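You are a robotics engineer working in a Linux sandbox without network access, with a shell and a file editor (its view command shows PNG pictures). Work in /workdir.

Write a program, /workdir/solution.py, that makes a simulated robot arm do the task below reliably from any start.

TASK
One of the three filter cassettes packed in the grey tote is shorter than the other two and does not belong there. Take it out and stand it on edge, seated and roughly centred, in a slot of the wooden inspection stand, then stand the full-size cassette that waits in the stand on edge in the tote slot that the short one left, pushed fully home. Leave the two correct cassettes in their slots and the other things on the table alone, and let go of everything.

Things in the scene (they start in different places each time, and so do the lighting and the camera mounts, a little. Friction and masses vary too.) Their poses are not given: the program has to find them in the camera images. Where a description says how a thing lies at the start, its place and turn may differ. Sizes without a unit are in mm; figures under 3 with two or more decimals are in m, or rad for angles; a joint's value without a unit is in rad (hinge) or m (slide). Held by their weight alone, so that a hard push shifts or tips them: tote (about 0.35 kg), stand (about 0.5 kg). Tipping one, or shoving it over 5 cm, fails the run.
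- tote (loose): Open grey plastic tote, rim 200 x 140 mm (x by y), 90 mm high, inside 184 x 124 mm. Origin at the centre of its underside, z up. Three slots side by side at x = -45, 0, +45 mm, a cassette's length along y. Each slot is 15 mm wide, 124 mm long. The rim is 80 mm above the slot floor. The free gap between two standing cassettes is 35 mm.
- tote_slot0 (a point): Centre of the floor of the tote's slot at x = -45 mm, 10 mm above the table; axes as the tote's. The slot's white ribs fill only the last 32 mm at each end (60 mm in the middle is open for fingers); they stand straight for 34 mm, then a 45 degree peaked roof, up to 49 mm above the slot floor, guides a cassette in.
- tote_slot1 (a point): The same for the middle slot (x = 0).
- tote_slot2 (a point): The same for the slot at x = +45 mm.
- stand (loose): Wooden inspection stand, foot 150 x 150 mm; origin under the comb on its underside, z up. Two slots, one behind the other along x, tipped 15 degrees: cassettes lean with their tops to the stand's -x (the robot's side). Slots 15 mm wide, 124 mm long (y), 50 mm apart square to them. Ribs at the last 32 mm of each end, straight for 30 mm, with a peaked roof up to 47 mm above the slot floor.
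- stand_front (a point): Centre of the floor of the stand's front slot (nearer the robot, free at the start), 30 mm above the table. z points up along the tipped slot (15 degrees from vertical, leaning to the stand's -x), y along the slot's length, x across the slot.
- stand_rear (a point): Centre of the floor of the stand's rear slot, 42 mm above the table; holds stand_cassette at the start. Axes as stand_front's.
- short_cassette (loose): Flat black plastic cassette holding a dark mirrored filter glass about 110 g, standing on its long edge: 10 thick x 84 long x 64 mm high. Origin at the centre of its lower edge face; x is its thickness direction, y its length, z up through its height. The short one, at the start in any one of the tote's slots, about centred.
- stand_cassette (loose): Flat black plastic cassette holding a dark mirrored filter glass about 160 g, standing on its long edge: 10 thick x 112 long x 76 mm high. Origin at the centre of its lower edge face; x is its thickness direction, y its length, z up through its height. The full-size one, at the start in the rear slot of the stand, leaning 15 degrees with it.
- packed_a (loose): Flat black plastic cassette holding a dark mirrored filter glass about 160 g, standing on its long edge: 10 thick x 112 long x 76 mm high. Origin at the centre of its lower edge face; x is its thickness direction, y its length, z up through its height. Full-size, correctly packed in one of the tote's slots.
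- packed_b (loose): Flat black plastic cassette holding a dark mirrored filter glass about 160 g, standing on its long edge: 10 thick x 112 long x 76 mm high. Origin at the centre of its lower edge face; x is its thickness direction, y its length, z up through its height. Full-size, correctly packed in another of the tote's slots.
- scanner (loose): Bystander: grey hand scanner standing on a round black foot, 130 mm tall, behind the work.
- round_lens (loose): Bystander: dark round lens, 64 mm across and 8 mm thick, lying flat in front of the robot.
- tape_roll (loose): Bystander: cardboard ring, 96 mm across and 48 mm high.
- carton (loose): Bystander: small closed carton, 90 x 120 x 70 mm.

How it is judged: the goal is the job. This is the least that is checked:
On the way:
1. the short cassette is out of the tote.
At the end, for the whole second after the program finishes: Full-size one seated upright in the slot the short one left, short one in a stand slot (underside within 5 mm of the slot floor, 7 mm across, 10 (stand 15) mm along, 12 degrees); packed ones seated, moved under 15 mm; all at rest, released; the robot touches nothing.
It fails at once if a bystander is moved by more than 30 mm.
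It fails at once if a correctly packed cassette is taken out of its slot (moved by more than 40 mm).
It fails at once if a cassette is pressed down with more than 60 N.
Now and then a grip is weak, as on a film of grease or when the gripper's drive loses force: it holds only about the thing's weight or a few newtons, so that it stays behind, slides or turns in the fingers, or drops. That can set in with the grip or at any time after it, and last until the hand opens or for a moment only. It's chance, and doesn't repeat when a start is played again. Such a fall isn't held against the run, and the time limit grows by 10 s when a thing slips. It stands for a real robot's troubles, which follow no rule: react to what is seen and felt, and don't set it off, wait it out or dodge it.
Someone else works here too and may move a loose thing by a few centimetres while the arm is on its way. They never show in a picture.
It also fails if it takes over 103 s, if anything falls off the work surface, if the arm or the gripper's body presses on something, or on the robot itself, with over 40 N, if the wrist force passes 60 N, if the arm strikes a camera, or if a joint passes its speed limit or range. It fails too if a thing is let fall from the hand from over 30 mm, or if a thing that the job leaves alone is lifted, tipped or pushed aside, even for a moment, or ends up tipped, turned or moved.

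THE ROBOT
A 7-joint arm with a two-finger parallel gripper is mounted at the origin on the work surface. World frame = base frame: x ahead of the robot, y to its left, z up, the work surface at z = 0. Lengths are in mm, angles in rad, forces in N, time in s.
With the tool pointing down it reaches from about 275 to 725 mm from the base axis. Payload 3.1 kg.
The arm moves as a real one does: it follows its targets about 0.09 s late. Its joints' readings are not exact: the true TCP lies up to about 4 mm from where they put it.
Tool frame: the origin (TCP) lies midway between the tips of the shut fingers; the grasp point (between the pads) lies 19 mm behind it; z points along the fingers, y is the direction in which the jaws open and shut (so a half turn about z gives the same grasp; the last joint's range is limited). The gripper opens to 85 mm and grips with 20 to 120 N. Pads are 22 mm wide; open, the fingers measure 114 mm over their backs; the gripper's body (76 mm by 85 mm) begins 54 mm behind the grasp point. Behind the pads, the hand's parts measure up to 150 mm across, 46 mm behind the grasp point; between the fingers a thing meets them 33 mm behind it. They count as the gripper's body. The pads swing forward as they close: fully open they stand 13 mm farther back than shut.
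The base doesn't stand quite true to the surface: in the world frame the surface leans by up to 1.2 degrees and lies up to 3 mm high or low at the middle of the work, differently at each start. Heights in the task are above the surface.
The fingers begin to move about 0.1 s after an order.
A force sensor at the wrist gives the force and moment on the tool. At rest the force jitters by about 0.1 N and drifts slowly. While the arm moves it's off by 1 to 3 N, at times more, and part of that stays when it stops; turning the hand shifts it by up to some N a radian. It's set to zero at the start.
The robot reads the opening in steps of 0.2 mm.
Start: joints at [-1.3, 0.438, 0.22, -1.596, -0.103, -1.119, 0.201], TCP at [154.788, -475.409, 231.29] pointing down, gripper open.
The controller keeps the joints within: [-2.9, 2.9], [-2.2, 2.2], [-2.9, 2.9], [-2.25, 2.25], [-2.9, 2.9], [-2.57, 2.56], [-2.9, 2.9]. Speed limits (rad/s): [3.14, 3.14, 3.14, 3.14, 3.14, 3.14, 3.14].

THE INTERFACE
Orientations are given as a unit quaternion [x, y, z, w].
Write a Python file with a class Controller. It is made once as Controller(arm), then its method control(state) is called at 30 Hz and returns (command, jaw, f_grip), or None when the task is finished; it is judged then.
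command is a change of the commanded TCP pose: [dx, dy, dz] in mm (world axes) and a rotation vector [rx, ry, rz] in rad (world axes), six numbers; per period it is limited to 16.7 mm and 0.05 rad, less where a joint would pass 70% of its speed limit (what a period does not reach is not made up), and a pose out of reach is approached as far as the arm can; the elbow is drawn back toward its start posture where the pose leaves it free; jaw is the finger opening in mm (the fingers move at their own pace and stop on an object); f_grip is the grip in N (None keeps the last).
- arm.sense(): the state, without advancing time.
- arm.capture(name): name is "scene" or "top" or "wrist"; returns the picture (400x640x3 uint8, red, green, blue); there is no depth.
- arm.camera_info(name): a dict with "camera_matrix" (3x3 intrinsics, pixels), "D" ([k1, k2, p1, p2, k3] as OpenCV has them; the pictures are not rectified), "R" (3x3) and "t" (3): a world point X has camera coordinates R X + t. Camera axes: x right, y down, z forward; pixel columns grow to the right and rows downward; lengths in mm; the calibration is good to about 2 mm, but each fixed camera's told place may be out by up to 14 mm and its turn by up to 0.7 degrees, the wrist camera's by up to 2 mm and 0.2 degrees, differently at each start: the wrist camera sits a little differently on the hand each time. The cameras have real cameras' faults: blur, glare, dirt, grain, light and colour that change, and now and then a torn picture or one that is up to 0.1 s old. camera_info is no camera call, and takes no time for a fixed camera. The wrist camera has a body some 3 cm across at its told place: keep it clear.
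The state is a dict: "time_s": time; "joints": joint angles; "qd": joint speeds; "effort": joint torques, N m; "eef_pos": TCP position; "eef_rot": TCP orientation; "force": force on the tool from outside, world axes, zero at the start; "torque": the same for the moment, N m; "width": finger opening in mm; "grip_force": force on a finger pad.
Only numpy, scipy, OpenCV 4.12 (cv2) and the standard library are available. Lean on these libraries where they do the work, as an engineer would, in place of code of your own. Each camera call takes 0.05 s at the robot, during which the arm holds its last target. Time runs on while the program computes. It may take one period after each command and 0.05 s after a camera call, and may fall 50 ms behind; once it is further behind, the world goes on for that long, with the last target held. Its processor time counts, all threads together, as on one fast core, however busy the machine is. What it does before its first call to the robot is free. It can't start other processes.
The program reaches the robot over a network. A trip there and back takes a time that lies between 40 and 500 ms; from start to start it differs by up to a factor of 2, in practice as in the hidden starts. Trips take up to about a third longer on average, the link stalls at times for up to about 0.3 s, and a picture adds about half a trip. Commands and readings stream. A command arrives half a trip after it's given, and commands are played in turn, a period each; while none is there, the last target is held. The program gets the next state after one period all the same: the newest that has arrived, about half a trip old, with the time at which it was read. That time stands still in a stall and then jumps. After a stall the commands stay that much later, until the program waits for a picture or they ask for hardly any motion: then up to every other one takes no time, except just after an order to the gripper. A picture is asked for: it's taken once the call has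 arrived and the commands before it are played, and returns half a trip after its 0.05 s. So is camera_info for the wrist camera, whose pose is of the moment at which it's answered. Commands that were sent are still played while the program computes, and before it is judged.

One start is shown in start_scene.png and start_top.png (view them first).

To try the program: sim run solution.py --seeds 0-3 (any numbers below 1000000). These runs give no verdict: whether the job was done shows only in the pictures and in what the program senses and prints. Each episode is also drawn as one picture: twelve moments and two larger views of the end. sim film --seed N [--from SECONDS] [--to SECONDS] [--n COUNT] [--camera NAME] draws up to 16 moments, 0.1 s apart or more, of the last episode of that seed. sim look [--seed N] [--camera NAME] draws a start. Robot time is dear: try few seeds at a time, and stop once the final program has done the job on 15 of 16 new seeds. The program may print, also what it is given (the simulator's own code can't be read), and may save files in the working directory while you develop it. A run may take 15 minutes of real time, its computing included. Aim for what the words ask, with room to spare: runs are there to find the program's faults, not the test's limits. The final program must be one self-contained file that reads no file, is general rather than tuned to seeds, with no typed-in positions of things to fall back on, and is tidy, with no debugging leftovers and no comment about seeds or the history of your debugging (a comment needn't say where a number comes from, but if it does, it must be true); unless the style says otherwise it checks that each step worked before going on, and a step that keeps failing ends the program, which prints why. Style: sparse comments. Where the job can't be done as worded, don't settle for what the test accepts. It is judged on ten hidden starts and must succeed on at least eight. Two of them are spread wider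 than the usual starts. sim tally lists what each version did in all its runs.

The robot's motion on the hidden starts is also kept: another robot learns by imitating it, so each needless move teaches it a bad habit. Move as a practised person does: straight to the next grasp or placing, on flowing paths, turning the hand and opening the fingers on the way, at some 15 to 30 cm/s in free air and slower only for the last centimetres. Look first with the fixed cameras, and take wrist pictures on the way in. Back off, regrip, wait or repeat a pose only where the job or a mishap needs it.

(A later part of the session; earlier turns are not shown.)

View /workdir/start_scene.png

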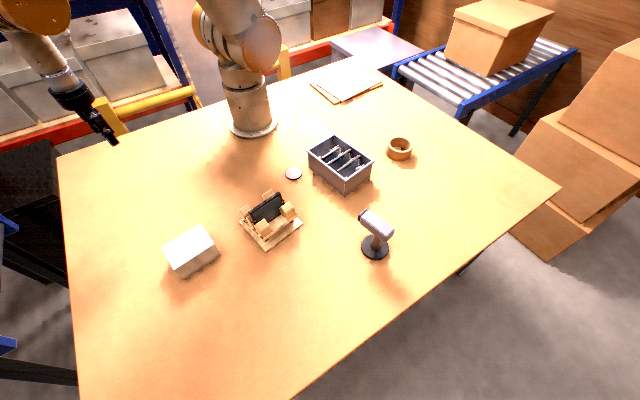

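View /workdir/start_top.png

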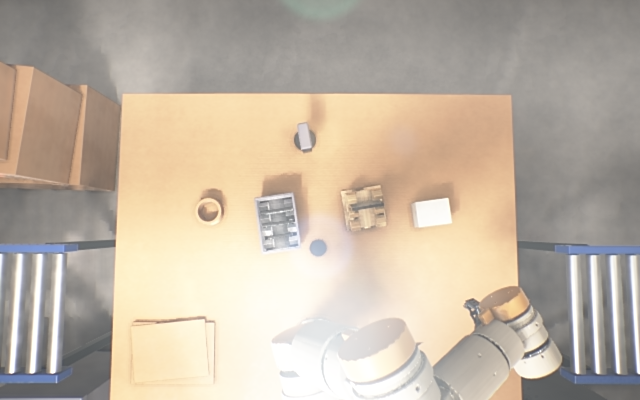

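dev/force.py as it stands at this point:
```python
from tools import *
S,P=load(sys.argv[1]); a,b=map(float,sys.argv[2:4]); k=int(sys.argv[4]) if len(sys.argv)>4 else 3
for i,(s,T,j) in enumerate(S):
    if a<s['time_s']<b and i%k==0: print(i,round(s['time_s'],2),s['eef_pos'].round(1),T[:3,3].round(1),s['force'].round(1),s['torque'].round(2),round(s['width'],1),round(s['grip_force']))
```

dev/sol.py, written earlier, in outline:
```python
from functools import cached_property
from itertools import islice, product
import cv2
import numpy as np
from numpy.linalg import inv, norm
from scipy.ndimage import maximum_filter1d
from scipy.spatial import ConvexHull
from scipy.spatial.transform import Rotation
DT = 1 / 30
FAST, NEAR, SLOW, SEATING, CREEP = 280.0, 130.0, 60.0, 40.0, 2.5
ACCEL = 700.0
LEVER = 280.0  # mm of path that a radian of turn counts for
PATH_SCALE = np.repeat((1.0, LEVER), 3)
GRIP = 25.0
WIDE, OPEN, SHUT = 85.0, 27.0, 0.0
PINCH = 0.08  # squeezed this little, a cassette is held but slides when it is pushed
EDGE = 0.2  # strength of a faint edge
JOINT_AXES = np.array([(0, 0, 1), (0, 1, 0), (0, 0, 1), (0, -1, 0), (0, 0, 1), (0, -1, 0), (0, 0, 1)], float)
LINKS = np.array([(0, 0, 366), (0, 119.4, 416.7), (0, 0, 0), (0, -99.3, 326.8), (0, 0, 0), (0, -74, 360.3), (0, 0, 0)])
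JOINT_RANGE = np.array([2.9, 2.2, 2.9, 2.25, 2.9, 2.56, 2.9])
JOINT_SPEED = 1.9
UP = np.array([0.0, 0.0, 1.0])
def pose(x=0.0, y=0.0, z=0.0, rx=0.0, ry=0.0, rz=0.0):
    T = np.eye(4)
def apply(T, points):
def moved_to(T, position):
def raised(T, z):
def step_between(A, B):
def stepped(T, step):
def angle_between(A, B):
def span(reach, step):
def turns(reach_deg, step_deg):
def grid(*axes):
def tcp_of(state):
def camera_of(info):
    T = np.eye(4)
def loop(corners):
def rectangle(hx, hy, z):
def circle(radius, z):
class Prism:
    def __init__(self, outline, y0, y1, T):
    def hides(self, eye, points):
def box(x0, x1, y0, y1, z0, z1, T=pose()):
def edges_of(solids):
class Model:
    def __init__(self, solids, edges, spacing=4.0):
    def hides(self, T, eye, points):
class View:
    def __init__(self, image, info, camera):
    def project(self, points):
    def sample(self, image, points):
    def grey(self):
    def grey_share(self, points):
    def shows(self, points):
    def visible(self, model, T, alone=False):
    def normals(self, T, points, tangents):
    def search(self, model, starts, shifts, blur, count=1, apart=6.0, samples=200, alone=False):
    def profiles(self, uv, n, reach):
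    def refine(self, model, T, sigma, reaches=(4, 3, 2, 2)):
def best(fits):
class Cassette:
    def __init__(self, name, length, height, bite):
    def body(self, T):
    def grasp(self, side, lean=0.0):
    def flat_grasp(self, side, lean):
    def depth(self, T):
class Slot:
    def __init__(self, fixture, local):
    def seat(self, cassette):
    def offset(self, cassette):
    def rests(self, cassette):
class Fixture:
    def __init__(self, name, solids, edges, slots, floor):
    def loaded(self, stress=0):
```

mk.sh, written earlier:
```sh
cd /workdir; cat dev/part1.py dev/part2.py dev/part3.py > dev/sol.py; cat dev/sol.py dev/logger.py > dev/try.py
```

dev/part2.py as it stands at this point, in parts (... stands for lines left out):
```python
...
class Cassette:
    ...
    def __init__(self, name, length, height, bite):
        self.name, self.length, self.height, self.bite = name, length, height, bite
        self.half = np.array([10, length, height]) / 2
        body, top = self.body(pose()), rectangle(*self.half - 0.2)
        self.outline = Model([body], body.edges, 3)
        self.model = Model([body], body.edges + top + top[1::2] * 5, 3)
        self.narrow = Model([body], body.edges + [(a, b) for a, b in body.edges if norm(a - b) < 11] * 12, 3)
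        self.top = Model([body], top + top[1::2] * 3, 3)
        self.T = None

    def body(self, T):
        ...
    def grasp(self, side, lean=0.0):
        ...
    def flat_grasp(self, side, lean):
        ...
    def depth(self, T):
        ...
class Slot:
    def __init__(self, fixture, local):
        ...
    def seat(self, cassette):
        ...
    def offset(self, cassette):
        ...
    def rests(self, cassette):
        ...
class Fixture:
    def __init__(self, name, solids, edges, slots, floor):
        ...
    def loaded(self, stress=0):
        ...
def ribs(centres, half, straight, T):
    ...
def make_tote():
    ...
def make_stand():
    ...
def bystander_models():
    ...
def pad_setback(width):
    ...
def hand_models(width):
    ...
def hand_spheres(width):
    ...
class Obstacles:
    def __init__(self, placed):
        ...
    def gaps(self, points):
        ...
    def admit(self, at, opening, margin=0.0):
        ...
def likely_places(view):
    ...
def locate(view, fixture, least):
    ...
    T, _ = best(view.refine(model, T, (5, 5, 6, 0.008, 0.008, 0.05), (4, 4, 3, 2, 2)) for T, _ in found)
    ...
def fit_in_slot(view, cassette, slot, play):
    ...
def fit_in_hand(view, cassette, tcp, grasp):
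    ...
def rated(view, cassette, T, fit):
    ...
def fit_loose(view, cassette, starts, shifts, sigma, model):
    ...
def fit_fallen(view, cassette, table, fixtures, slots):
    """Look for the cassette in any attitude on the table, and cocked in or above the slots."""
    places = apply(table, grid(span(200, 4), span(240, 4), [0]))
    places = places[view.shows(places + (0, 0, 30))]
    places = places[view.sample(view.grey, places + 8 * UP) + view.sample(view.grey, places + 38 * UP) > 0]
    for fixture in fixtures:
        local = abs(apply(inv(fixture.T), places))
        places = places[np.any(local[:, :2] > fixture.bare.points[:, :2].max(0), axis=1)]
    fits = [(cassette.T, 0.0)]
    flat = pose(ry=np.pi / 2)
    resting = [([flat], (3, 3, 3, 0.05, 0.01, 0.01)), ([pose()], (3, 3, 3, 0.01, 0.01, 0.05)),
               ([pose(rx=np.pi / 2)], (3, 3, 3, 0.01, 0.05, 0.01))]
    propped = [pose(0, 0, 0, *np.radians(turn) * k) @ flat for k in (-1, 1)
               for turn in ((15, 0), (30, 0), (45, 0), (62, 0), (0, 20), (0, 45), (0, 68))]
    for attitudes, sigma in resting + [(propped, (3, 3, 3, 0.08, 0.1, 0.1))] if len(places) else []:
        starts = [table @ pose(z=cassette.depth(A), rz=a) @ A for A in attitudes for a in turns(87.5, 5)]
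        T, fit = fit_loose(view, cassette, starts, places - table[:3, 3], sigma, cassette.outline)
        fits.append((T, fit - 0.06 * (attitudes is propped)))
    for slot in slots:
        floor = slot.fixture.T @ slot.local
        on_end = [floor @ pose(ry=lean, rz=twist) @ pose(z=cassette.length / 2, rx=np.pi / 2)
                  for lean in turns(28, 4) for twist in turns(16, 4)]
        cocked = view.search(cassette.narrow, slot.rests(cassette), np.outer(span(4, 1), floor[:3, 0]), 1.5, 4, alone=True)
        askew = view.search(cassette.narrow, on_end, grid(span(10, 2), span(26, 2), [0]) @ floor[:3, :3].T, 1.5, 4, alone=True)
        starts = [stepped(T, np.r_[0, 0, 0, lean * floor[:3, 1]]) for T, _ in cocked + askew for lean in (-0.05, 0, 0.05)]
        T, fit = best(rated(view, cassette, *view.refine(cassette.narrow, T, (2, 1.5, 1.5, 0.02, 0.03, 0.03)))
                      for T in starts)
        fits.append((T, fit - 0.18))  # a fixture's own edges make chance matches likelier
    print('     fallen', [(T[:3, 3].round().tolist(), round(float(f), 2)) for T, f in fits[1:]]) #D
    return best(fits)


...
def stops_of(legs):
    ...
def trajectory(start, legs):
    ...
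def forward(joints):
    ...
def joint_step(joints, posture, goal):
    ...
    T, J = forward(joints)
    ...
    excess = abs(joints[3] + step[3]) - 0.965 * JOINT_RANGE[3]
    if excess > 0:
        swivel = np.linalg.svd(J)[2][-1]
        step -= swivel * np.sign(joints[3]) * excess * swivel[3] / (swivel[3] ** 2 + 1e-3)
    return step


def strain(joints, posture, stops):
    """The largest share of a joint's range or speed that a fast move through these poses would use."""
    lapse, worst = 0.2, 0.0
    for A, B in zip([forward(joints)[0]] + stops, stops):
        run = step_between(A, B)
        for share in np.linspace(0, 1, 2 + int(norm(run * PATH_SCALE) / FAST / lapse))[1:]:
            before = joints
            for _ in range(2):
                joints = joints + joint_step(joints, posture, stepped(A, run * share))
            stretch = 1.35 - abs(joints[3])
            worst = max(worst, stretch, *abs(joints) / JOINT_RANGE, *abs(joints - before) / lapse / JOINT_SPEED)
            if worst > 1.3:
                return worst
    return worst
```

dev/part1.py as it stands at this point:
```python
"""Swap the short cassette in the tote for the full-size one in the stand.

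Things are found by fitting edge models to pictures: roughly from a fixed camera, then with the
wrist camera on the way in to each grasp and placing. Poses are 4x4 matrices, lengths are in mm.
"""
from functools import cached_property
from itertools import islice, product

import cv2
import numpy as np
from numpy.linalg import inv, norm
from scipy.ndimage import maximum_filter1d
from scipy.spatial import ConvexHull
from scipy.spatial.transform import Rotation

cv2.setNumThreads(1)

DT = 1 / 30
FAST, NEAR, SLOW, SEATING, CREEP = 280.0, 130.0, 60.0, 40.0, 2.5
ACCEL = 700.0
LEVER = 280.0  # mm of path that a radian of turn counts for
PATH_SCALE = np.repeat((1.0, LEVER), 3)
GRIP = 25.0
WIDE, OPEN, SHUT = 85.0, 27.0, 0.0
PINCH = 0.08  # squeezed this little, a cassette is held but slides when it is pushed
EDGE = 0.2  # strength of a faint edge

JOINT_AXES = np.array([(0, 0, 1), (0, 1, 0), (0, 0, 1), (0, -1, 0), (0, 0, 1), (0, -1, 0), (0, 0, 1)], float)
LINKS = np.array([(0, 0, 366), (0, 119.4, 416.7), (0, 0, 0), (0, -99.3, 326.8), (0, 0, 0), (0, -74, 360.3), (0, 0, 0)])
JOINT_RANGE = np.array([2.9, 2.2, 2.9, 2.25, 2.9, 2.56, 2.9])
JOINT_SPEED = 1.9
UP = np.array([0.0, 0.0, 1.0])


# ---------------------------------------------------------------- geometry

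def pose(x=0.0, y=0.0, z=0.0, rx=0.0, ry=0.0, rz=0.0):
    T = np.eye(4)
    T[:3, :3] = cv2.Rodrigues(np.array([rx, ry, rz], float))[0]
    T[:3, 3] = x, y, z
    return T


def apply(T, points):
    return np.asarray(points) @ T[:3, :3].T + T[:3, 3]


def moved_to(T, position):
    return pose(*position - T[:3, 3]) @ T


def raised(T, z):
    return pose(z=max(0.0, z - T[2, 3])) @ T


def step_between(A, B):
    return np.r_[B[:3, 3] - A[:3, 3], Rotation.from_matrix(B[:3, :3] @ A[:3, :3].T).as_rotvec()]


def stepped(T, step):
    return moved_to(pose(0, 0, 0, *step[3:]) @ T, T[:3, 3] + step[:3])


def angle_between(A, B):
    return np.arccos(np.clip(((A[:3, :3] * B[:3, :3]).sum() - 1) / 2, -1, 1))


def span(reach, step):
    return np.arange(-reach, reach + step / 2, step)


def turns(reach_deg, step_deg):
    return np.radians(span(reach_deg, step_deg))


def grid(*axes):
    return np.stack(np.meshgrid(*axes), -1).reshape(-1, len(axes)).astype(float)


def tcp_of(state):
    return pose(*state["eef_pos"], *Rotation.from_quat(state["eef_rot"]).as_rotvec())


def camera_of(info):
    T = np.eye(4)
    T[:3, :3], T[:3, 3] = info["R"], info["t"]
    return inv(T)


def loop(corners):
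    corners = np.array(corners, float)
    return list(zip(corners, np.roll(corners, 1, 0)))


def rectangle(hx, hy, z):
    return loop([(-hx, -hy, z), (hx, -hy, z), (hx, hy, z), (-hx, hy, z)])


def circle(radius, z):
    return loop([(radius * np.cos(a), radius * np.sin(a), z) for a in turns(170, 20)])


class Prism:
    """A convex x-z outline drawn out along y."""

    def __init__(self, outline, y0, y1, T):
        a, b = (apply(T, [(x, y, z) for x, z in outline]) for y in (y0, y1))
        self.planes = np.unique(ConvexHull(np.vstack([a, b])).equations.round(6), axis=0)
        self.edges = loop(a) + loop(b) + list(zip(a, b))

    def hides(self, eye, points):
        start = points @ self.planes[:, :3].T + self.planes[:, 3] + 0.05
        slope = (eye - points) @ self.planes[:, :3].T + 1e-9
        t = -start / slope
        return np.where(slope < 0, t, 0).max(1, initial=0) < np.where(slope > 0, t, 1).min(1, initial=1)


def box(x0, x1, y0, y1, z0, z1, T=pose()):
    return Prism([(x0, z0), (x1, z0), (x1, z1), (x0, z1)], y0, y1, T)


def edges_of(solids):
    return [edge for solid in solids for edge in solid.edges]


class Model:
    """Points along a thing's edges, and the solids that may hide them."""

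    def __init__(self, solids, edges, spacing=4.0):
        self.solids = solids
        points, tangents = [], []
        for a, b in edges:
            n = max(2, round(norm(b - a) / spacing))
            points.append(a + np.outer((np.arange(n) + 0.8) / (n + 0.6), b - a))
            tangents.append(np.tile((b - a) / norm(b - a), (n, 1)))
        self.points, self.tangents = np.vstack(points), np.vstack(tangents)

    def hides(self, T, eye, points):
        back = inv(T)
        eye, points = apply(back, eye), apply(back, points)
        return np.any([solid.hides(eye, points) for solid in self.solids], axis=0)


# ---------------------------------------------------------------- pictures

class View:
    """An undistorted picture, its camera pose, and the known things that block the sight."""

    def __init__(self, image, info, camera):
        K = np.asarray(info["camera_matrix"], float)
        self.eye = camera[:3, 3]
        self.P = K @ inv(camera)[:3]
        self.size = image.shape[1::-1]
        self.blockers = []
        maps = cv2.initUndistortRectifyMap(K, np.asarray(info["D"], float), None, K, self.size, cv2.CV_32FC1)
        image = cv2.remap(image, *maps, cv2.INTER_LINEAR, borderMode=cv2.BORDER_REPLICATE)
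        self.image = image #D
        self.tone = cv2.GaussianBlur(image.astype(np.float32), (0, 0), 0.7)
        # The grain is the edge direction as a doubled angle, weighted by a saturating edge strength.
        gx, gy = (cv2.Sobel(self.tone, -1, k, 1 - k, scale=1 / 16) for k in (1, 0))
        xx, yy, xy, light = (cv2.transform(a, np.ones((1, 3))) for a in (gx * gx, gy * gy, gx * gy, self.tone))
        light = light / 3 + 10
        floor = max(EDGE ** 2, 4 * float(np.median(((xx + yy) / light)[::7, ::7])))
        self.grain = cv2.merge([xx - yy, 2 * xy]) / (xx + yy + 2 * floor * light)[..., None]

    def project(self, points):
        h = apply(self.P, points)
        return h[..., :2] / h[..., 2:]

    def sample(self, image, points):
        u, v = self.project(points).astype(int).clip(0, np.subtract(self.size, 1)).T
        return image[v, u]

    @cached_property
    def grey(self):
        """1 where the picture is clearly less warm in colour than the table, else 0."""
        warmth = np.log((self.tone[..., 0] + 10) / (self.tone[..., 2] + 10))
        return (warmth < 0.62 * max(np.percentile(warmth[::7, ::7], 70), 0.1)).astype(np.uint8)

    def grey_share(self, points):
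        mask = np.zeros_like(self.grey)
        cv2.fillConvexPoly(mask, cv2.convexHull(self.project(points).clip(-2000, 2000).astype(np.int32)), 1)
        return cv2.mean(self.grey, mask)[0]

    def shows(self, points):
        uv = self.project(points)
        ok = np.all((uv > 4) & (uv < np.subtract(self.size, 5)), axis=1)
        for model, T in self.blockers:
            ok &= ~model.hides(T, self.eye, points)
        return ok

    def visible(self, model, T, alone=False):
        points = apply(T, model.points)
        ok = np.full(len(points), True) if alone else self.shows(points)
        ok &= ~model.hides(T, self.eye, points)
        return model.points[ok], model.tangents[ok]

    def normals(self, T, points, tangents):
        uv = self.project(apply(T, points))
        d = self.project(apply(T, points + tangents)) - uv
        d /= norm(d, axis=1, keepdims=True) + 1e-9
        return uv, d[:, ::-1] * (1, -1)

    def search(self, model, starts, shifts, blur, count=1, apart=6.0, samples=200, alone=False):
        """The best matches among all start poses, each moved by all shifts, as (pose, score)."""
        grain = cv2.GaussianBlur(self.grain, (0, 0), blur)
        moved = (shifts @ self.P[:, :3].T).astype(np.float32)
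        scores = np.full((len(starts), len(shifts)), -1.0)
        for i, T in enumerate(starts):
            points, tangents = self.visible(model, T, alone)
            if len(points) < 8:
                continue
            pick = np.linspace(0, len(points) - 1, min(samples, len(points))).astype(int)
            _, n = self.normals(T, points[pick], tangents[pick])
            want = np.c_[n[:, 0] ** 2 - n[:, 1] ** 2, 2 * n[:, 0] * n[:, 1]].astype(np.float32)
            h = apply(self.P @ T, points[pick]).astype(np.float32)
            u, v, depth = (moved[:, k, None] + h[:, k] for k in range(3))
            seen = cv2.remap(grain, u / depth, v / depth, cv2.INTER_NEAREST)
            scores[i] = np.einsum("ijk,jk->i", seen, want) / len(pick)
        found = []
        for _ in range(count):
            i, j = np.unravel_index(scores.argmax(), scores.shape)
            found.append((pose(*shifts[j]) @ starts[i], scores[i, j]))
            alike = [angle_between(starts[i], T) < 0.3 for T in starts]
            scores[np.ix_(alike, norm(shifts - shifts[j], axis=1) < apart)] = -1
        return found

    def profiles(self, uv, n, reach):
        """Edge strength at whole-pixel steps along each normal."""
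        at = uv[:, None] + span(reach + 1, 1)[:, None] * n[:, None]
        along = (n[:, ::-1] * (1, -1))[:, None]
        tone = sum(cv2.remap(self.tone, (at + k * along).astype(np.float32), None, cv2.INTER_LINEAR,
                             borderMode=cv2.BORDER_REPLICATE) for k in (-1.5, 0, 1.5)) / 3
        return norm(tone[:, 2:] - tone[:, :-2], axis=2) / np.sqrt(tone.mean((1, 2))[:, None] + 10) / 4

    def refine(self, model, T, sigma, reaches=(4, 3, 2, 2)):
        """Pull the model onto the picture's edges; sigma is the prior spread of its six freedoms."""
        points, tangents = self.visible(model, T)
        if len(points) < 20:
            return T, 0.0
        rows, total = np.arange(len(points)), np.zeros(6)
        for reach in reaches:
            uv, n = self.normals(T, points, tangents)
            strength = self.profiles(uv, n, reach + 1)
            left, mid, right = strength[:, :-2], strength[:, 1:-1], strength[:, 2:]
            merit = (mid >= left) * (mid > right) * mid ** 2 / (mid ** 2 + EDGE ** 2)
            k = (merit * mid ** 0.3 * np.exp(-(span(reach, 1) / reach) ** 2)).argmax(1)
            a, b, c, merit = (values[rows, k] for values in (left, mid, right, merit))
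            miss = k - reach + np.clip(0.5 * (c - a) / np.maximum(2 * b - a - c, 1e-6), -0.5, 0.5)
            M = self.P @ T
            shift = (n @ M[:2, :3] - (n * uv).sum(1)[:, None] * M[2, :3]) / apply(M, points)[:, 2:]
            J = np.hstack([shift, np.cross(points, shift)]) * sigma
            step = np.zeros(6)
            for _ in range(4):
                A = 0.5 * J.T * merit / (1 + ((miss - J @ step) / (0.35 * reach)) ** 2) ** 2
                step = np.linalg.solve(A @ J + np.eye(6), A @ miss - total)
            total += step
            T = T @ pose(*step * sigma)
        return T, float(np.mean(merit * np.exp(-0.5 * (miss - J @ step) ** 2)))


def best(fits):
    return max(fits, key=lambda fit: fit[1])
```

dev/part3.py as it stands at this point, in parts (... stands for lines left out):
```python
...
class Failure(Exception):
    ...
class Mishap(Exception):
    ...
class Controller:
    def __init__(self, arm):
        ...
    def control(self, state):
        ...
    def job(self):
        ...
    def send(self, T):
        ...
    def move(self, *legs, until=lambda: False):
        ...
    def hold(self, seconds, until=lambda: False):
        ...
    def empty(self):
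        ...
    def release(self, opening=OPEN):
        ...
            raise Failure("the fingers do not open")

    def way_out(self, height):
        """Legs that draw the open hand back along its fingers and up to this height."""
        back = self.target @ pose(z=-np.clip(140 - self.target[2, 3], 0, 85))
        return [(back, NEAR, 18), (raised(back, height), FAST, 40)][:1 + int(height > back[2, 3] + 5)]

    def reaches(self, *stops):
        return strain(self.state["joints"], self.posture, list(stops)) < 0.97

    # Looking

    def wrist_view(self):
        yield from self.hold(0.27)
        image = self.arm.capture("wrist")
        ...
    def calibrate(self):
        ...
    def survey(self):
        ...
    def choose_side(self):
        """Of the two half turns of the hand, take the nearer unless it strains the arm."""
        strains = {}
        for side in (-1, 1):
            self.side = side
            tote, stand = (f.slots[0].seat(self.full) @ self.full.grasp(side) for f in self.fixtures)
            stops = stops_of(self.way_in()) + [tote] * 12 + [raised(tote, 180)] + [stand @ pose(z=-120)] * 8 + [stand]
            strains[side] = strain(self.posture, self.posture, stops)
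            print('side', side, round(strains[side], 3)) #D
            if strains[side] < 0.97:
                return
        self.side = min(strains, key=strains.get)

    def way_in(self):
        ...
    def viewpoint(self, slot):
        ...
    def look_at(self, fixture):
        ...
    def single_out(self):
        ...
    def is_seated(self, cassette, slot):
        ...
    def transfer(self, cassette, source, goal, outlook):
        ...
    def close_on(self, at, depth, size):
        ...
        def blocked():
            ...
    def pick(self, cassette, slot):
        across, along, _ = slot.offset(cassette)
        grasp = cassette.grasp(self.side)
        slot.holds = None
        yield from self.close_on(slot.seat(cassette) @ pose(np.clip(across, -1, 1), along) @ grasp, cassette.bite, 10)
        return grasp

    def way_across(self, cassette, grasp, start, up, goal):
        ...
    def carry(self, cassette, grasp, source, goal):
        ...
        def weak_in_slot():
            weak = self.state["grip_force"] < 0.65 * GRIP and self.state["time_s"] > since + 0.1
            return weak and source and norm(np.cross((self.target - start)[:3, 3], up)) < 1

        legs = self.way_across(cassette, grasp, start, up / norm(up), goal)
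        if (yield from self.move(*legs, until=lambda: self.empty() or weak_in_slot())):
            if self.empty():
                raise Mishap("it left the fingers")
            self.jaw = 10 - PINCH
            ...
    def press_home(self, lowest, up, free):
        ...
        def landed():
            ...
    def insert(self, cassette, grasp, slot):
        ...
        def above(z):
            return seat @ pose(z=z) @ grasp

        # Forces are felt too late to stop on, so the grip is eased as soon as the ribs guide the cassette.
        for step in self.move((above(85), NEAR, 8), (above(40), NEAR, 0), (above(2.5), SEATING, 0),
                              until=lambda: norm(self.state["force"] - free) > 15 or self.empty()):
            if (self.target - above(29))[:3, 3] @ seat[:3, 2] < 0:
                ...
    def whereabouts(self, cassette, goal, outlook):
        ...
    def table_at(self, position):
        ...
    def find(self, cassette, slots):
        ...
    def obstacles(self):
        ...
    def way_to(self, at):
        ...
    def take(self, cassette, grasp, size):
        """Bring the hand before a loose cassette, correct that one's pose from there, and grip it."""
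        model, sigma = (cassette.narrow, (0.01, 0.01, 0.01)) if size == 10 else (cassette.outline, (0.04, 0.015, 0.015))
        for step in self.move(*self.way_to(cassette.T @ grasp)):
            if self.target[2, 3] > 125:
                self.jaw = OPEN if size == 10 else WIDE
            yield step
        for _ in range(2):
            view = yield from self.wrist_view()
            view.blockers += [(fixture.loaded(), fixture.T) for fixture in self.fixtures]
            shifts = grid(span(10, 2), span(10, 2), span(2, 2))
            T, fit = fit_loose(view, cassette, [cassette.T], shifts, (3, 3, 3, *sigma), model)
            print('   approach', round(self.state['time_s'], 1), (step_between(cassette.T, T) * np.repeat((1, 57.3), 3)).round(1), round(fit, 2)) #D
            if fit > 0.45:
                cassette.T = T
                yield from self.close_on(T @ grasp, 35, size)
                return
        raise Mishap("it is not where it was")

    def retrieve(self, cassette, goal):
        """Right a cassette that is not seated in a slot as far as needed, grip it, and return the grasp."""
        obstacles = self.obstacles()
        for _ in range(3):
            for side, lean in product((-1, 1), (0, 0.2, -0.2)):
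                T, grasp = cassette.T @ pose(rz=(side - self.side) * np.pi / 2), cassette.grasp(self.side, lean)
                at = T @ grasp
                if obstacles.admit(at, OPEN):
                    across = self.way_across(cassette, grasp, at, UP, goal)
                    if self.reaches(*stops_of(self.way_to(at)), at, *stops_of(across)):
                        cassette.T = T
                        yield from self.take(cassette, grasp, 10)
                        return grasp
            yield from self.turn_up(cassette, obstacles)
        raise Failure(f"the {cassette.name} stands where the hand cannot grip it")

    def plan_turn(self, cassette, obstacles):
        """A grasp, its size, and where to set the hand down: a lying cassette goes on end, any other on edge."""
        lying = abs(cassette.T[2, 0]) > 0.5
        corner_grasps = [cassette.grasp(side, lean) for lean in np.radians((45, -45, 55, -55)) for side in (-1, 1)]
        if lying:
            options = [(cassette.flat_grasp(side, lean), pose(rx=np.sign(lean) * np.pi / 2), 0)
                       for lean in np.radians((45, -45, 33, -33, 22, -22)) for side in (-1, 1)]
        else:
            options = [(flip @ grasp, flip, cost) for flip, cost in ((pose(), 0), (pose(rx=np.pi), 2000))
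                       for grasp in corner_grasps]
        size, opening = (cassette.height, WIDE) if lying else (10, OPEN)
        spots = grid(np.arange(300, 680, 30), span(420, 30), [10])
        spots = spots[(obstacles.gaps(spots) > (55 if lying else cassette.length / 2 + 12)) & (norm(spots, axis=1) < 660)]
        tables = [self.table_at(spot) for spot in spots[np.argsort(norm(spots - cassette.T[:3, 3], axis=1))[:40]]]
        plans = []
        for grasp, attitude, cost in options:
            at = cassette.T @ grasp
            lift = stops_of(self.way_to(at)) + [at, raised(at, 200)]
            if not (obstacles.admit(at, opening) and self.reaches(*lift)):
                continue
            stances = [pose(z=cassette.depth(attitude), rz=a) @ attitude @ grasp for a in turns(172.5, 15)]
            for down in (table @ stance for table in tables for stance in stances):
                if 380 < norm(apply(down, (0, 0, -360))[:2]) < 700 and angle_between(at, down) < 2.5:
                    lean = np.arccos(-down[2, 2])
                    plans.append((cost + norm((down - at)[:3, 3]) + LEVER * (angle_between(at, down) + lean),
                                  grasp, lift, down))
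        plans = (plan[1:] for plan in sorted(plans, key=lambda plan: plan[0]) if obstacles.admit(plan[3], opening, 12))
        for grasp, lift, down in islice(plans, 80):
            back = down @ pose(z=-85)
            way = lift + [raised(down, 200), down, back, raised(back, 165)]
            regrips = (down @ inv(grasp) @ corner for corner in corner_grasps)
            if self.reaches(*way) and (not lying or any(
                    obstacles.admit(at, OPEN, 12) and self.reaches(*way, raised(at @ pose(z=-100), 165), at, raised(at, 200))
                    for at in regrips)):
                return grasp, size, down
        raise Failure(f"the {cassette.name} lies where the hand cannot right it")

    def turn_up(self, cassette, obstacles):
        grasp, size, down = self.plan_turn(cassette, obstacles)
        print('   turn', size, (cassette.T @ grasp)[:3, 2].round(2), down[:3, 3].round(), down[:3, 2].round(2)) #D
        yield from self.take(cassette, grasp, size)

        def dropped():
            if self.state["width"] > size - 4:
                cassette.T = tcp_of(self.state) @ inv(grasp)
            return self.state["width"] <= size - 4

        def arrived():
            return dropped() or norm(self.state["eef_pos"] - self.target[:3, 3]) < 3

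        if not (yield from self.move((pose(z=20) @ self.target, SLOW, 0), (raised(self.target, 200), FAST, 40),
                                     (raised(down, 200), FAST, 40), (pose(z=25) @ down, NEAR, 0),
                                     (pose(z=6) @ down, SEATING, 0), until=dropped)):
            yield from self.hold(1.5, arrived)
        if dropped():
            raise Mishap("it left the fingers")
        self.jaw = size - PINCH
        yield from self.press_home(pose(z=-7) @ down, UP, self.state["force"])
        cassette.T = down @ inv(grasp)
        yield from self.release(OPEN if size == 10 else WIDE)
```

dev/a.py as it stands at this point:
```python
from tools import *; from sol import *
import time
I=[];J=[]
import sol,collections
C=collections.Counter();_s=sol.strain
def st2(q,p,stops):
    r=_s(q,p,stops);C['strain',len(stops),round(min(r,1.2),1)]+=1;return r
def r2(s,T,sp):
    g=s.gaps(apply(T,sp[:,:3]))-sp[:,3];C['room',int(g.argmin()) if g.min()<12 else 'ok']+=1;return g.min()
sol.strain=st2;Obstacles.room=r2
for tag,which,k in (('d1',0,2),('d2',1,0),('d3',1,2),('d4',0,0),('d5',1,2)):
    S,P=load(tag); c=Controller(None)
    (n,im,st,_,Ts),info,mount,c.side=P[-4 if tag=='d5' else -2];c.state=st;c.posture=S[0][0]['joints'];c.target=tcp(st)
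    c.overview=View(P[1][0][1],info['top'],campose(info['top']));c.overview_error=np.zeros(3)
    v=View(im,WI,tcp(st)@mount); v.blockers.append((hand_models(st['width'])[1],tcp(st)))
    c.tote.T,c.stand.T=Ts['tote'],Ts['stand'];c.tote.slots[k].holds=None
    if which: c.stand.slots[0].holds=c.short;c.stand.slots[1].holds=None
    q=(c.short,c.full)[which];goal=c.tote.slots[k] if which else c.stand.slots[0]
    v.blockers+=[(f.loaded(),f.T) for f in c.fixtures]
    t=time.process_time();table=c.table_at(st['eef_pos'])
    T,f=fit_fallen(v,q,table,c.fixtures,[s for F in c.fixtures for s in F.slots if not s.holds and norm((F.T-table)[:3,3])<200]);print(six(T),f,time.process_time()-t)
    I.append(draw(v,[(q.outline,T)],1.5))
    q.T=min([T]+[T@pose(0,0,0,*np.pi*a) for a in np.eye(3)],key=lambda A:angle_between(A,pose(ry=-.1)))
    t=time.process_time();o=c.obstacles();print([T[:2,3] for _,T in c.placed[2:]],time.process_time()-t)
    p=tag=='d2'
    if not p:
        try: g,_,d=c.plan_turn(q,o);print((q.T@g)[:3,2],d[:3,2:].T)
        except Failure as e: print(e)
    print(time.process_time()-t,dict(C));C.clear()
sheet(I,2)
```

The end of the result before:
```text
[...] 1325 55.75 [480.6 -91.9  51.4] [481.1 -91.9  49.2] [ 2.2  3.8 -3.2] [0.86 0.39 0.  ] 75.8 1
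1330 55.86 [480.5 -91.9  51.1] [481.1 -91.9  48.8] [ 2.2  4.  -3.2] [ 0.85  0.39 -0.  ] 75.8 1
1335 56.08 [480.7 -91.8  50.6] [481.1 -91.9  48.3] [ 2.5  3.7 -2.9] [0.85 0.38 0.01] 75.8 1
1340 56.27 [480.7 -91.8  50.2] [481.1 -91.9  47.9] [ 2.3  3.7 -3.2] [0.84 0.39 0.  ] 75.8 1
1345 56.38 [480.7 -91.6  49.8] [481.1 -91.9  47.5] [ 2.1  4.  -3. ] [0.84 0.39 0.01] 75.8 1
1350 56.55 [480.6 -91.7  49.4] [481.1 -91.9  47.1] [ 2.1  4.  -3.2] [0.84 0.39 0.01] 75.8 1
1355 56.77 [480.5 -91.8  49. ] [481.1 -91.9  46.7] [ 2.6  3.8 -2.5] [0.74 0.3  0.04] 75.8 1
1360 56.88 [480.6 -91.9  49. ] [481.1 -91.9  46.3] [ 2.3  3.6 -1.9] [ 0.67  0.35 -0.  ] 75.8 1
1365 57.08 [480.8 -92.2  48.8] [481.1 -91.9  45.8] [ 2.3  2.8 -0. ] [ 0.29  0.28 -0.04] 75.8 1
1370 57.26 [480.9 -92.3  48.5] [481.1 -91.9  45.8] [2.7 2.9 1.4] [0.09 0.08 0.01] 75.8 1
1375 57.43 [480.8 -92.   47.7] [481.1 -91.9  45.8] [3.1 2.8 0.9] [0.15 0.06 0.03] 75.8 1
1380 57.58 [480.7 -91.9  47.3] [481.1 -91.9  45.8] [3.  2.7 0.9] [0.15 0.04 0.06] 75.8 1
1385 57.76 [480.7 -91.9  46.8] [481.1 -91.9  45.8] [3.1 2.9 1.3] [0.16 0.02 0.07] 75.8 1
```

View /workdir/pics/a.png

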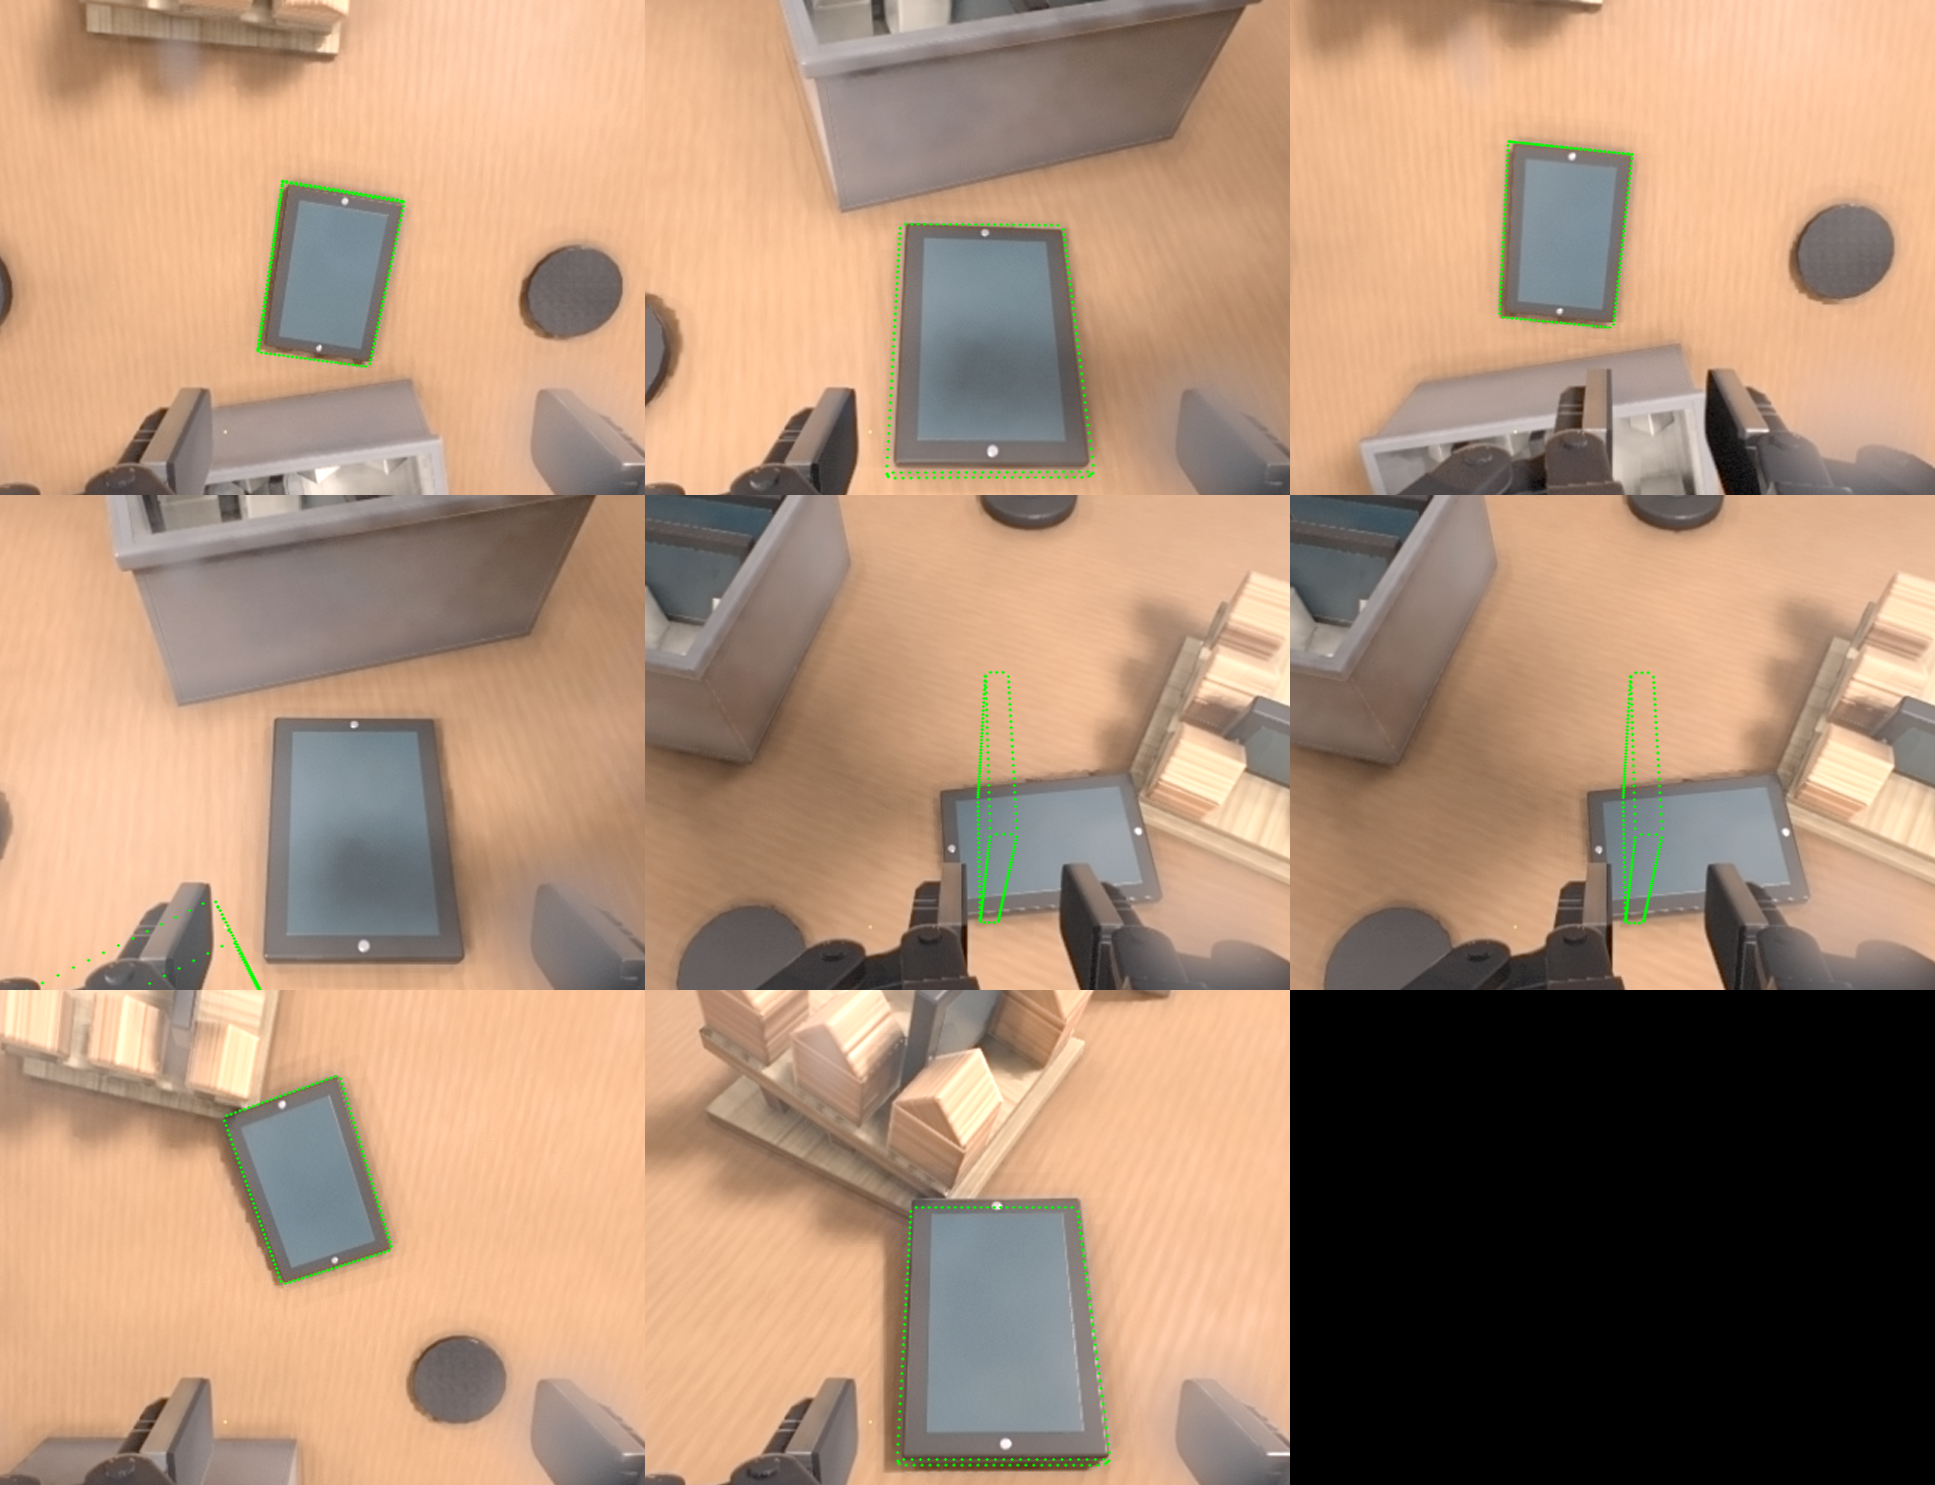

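```bash
cd /workdir; f=$(sim film --seed 8 --from 53.5 --to 60.5 --n 12 --camera wrist | awk '{print $2}'); cp $f pics/a.png; python3 dev/force.py d8 57.7 60 5
```

View /workdir/pics/a.png

```text
1385 57.76 [480.7 -91.9  46.8] [481.1 -91.9  45.8] [3.1 2.9 1.3] [0.16 0.02 0.07] 75.8 1
1390 58.68 [480.4 -91.5  46.1] [480.7 -91.2  46.6] [ 2.2  3.6 -1.4] [0.57 0.27 0.01] 84.9 0
1395 58.88 [480.4 -91.4  46.1] [477.3 -82.8  55.8] [ 2.2  3.5 -1.3] [0.56 0.27 0.01] 84.9 0
1400 58.95 [480.4 -91.4  46.1] [471.6 -68.8  71.1] [ 2.4  3.6 -1.3] [0.56 0.27 0.01] 84.9 0
1405 59.2 [480.4 -91.4  46.1] [465.9 -54.8  86.6] [ 2.4  3.7 -1.4] [0.56 0.27 0.01] 84.9 0
1410 59.38 [478.  -88.9  49.3] [460.3 -41.1 106.6] [ 2.8  2.6 -1.1] [0.53 0.25 0.  ] 84.9 0
1415 59.52 [475.2 -77.5  61.2] [458.3 -37.1 139.7] [ 1.4  3.6 -1.3] [ 0.56  0.26 -0.01] 84.9 0
1420 59.69 [469.6 -61.9  78. ] [456.5 -39.8 161.2] [ 3.   4.3 -1.3] [0.56 0.26 0.01] 84.9 0
1425 59.87 [463.5 -47.2  95.2] [452.9 -45.4 165. ] [ 2.3  4.3 -2. ] [0.58 0.28 0.  ] 84.9 0
```

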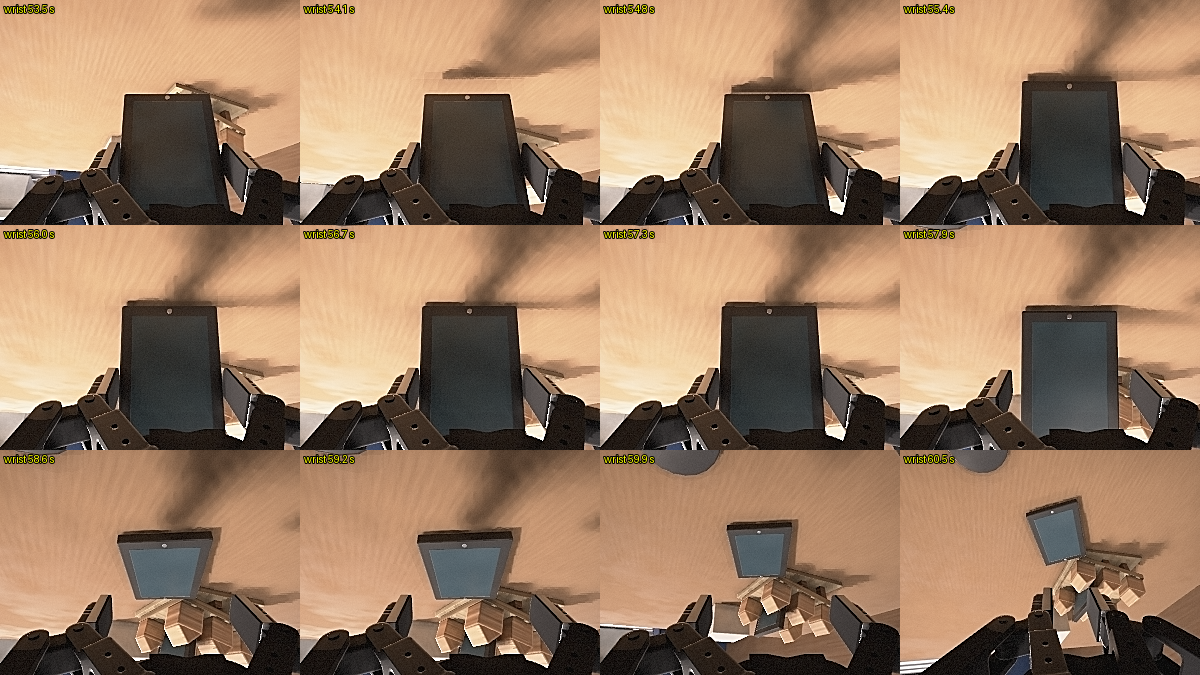

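```bash
cd /workdir; python3 - <<'E'
s=open('dev/part2.py').read()
s=s.replace("""        self.outline = Model([body], body.edges, 3)
""","""        y, z = self.half[1:] - 8
        glass = [edge for x in (-5, 5) for edge in loop([(x, -y, -z), (x, y, -z), (x, y, z), (x, -y, z)])]
        self.outline = Model([body], body.edges + glass, 3)
""")
i=s.index("        floor = slot.fixture.T @ slot.local"); j=s.index("        T, fit = best(rated(")
s=s[:i]+'''        across, along, _ = slot.seat(cassette)[:3, :3].T
        found = view.search(cassette.narrow, slot.rests(cassette), np.outer(span(4, 1), across), 1.5, 4, alone=True)
        starts = [stepped(T, np.r_[0, 0, 0, lean * along]) for T, _ in found for lean in (-0.06, 0, 0.06)]
'''+s[j:]
s=s.replace("fit - 0.18","fit - 0.2")
s=s.replace('''def strain(joints, posture, stops):
    """The largest share of a joint's range or speed that a fast move through these poses would use."""''','''def rehearse(joints, posture, stops):
    """The largest share of a joint's range or speed that a fast move through the poses uses, and the last joints."""''').replace("                return worst\n    return worst\n","                return worst, joints\n    return worst, joints\n")
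open('dev/part2.py','w').write(s)
s=open('dev/part1.py').read()
s=s.replace("PINCH = 0.08  # squeezed this little, a cassette is held but slides when it is pushed","THICKNESS = 10.0\nEASED = THICKNESS - 0.08  # at this opening a cassette is held, but slides when it is pushed")
open('dev/part1.py','w').write(s)
s=open('dev/part3.py').read()
s=s.replace("10 - PINCH","EASED").replace("size - PINCH","EASED if size == THICKNESS else size - 0.4").replace("size == 10","size == THICKNESS").replace("grasp, 10)","grasp, THICKNESS)").replace("cassette.bite, 10)","cassette.bite, THICKNESS)").replace("(10, OPEN)","(THICKNESS, OPEN)")
s=s.replace("strains[side] = strain(","strains[side], _ = rehearse(")
s=s.replace('''    def reaches(self, *stops):
        return strain(self.state["joints"], self.posture, list(stops)) < 0.97
''','''    def reach(self, joints, *stops):
        """The joints after a move through these poses, or None if the arm cannot make it."""
        strain, joints = rehearse(joints, self.posture, list(stops))
        return joints if strain < 0.97 else None
''')
s=s.replace("if self.reaches(*stops_of(self.way_to(at)), at, *stops_of(across)):",'if self.reach(self.state["joints"], *stops_of(self.way_to(at)), at, *stops_of(across)) is not None:')
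s=s.replace("span(10, 2), span(10, 2), span(2, 2))","span(10, 2), span(10, 2), span(6, 2))")
s=s.replace("""                cassette.T = T
                yield from self.close_on(T @ grasp, 35, size)
""","""                # A cassette that seems to lie nearly flat does lie flat.
                tilt = np.cross(T[:3, 0] * np.sign(T[2, 0]), self.table_at(T[:3, 3])[:3, 2])
                cassette.T = stepped(T, np.r_[0, 0, 0, tilt]) if norm(tilt) < 0.06 else T
                yield from self.close_on(cassette.T @ grasp, 35, size)
""")
i=s.index("        plans = []\n"); j=s.index('        raise Failure(f"the {cassette.name} lies where the hand cannot right it")')
s=s[:i]+'''        plans = []
        for grasp, attitude, cost in options:
            at = cassette.T @ grasp
            joints = self.lifting(self.state["joints"], self.way_to(at), at, opening, obstacles)
            if joints is None:
                continue
            stances = [pose(z=cassette.depth(attitude), rz=a) @ attitude @ grasp for a in turns(172.5, 15)]
            for down in (table @ stance for table in tables for stance in stances):
                turn = angle_between(at, down)
                if turn < 2.5 and all(330 < norm(apply(T, (0, 0, -360))[:2]) < 700 for T in (down, (at + down) / 2)):
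                    effort = cost + norm((down - at)[:3, 3]) + LEVER * (turn + np.arccos(-down[2, 2]))
                    plans.append((effort, grasp, joints, down))
        plans = (plan for plan in sorted(plans, key=lambda plan: plan[0]) if obstacles.admit(plan[3], opening, 12))
        for _, grasp, joints, down in islice(plans, 150):
            back = down @ pose(z=-85)
            joints = self.reach(joints, raised(down, 200), down, back, raised(back, 165))
            regrips = (down @ inv(grasp) @ corner for corner in corner_grasps)
            if joints is not None and (not lying or any(
                    self.lifting(joints, self.way_to(at)[-2:], at, OPEN, obstacles, 8) is not None for at in regrips)):
                return grasp, size, down
'''+s[j:]
s=s.replace('''    def plan_turn(''','''    def lifting(self, joints, way, at, opening, obstacles, margin=0.0):
        """The joints after going this way to a grip and lifting, or None if that is blocked or out of reach."""
        if obstacles.admit(at, opening, margin):
            return self.reach(joints, *stops_of(way), at, raised(at, 200))
        return None

    def plan_turn(''').replace("[:40]]","[:60]]")
open('dev/part3.py','w').write(s)
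s=open('dev/a.py').read()
i=s.index("import sol,coll"); j=s.index("for tag,which")
s=s[:i]+s[j:]; s=s.replace(",dict(C));C.clear()",")").replace("('d5',1,2))","('d5',1,2),('d8',1,0))").replace("-4 if tag=='d5' else -2","dict(d5=-4,d8=5).get(tag,-2)")
s=s[:s.index("sheet(I,2)")]+'''    r=np.random.default_rng(0);out=''
    for i in range(5):
        u=r.uniform(.42,.58);q.T=pose(*((u*c.tote.T+(1-u)*c.stand.T)[:2,3]+(r.uniform(-70,30),0)),3,rz=r.uniform(-.4,.4))@pose(ry=r.choice([-1,1])*np.pi/2)
        c.state=dict(st);c.target=tcp(st);t=time.process_time()
        try:
            for step in 'ab':
                g,_,d=c.plan_turn(q,o);at=q.T@g
                c.state['joints']=rehearse(c.state['joints'],c.posture,stops_of(c.way_to(at))+[at,raised(at,200),raised(d,200)]+[d]*10)[1];c.target=d;q.T=d@inv(g);out+=step
            out+='+' if q.T[2,2]>0 else '-'
        except Failure: out+='X'
        out+='(%.1f) '%(time.process_time()-t)
    print('MC',out)
sheet(I,2)
'''
open('dev/a.py','w').write(s)
E
sh dev/mk.sh;  OMP_NUM_THREADS=1 python3 dev/a.py | cut -c1-200| grep -v -e array
```

```text
     fallen [([554.0, 15.0, -0.0], 0.76), ([579.0, -3.0, 31.0], 0.61), ([580.0, 9.0, 40.0], 0.75), ([554.0, 12.0, 12.0], 0.59), ([579.0, 125.0, 74.0], -0.2)]
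[553.59  14.69  -0.19   5.74  89.3   -4.15] 0.7646227831677694 1.5703418570000003
[-0.05 -0.53 -0.85] [[  0.32   0.78  -0.53]
 [480.64 150.95  40.31]]
0.691078568
MC ab+(1.2) X(1.6) X(1.2) ab+(0.7) ab+(0.8) 
     fallen [([363.0, 24.0, 1.0], 0.1), ([562.0, -61.0, 32.0], 0.95), ([562.0, -50.0, 48.0], 0.94), ([384.0, -4.0, 26.0], 0.12), ([517.0, 132.0, 74.0], 0.14)]
[561.74 -60.67  32.23  -0.02   0.13   0.11] 0.9464408802956182 1.4936336509999997
0.24889020100000003
MC ab+(2.1) ab+(0.4) ab+(0.4) ab+(0.9) ab+(0.6) 
     fallen [([826.0, 51.0, 4.0], 0.17), ([685.0, 147.0, 32.0], 0.27), ([702.0, 233.0, 60.0], 0.18), ([679.0, 148.0, 32.0], 0.29), ([635.0, 194.0, 65.0], 0.69)]
[634.59 193.57  65.09 -88.97   9.48  -8.88] 0.6872304311275153 1.4502913409999998
[ 0.14  0.7  -0.7 ] [[ -0.1   -0.7   -0.71]
 [423.95 266.28  55.23]]
0.506632891999999
MC ab+(0.5) X(0.0) ab+(0.5) ab+(0.8) ab+(0.5) 
     fallen [([465.0, -32.0, 6.0], 0.71), ([494.0, -52.0, 25.0], 0.66), ([494.0, -41.0, 34.0], 0.68), ([466.0, -29.0, 10.0], 0.67), ([490.0, 22.0, 57.0], 0.06)]
[465.41 -31.58   5.98  -2.18  90.27   3.71] 0.7124061504878838 1.5044094050000005
the short cassette lies where the hand cannot right it
2.7501396810000003
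MC X(3.7) aX(3.8) X(2.3) ab+(0.7) X(2.0) 
     fallen [([704.0, 136.0, 9.0], 0.09), ([570.0, 113.0, 33.0], 0.14), ([509.0, 319.0, 51.0], 0.0), ([641.0, 279.0, 38.0], 0.05), ([625.0, 173.0, 88.0], 0.51)]
[625.37 173.02  88.15  17.85  -4.64 -11.59] 0.50911920085642 1.0360203350000035
[ 0.21  0.87 -0.45] [[  0.09   0.7   -0.7 ]
 [476.78  33.14  52.78]]
0.2738669350000009
MC X(3.7) X(0.0) ab+(0.4) ab+(0.6) ab+(0.4) 
     fallen [([534.0, -11.0, -2.0], 0.75), ([568.0, -17.0, 37.0], 0.46), ([565.0, -34.0, 46.0], 0.63), ([535.0, -12.0, 8.0], 0.61), ([511.0, 159.0, 62.0], -0.2)]
[534.35 -11.22  -1.55   7.65  90.05  -7.12] 0.7499031211944094 1.5567459079999963
[ 0.11  0.7  -0.7 ] [[  0.27  -0.65  -0.71]
 [481.04 -91.91  45.85]]
0.45953923499999405
MC ab+(2.5) ab+(0.4) ab+(0.4) ab+(1.0) ab+(0.5)
```

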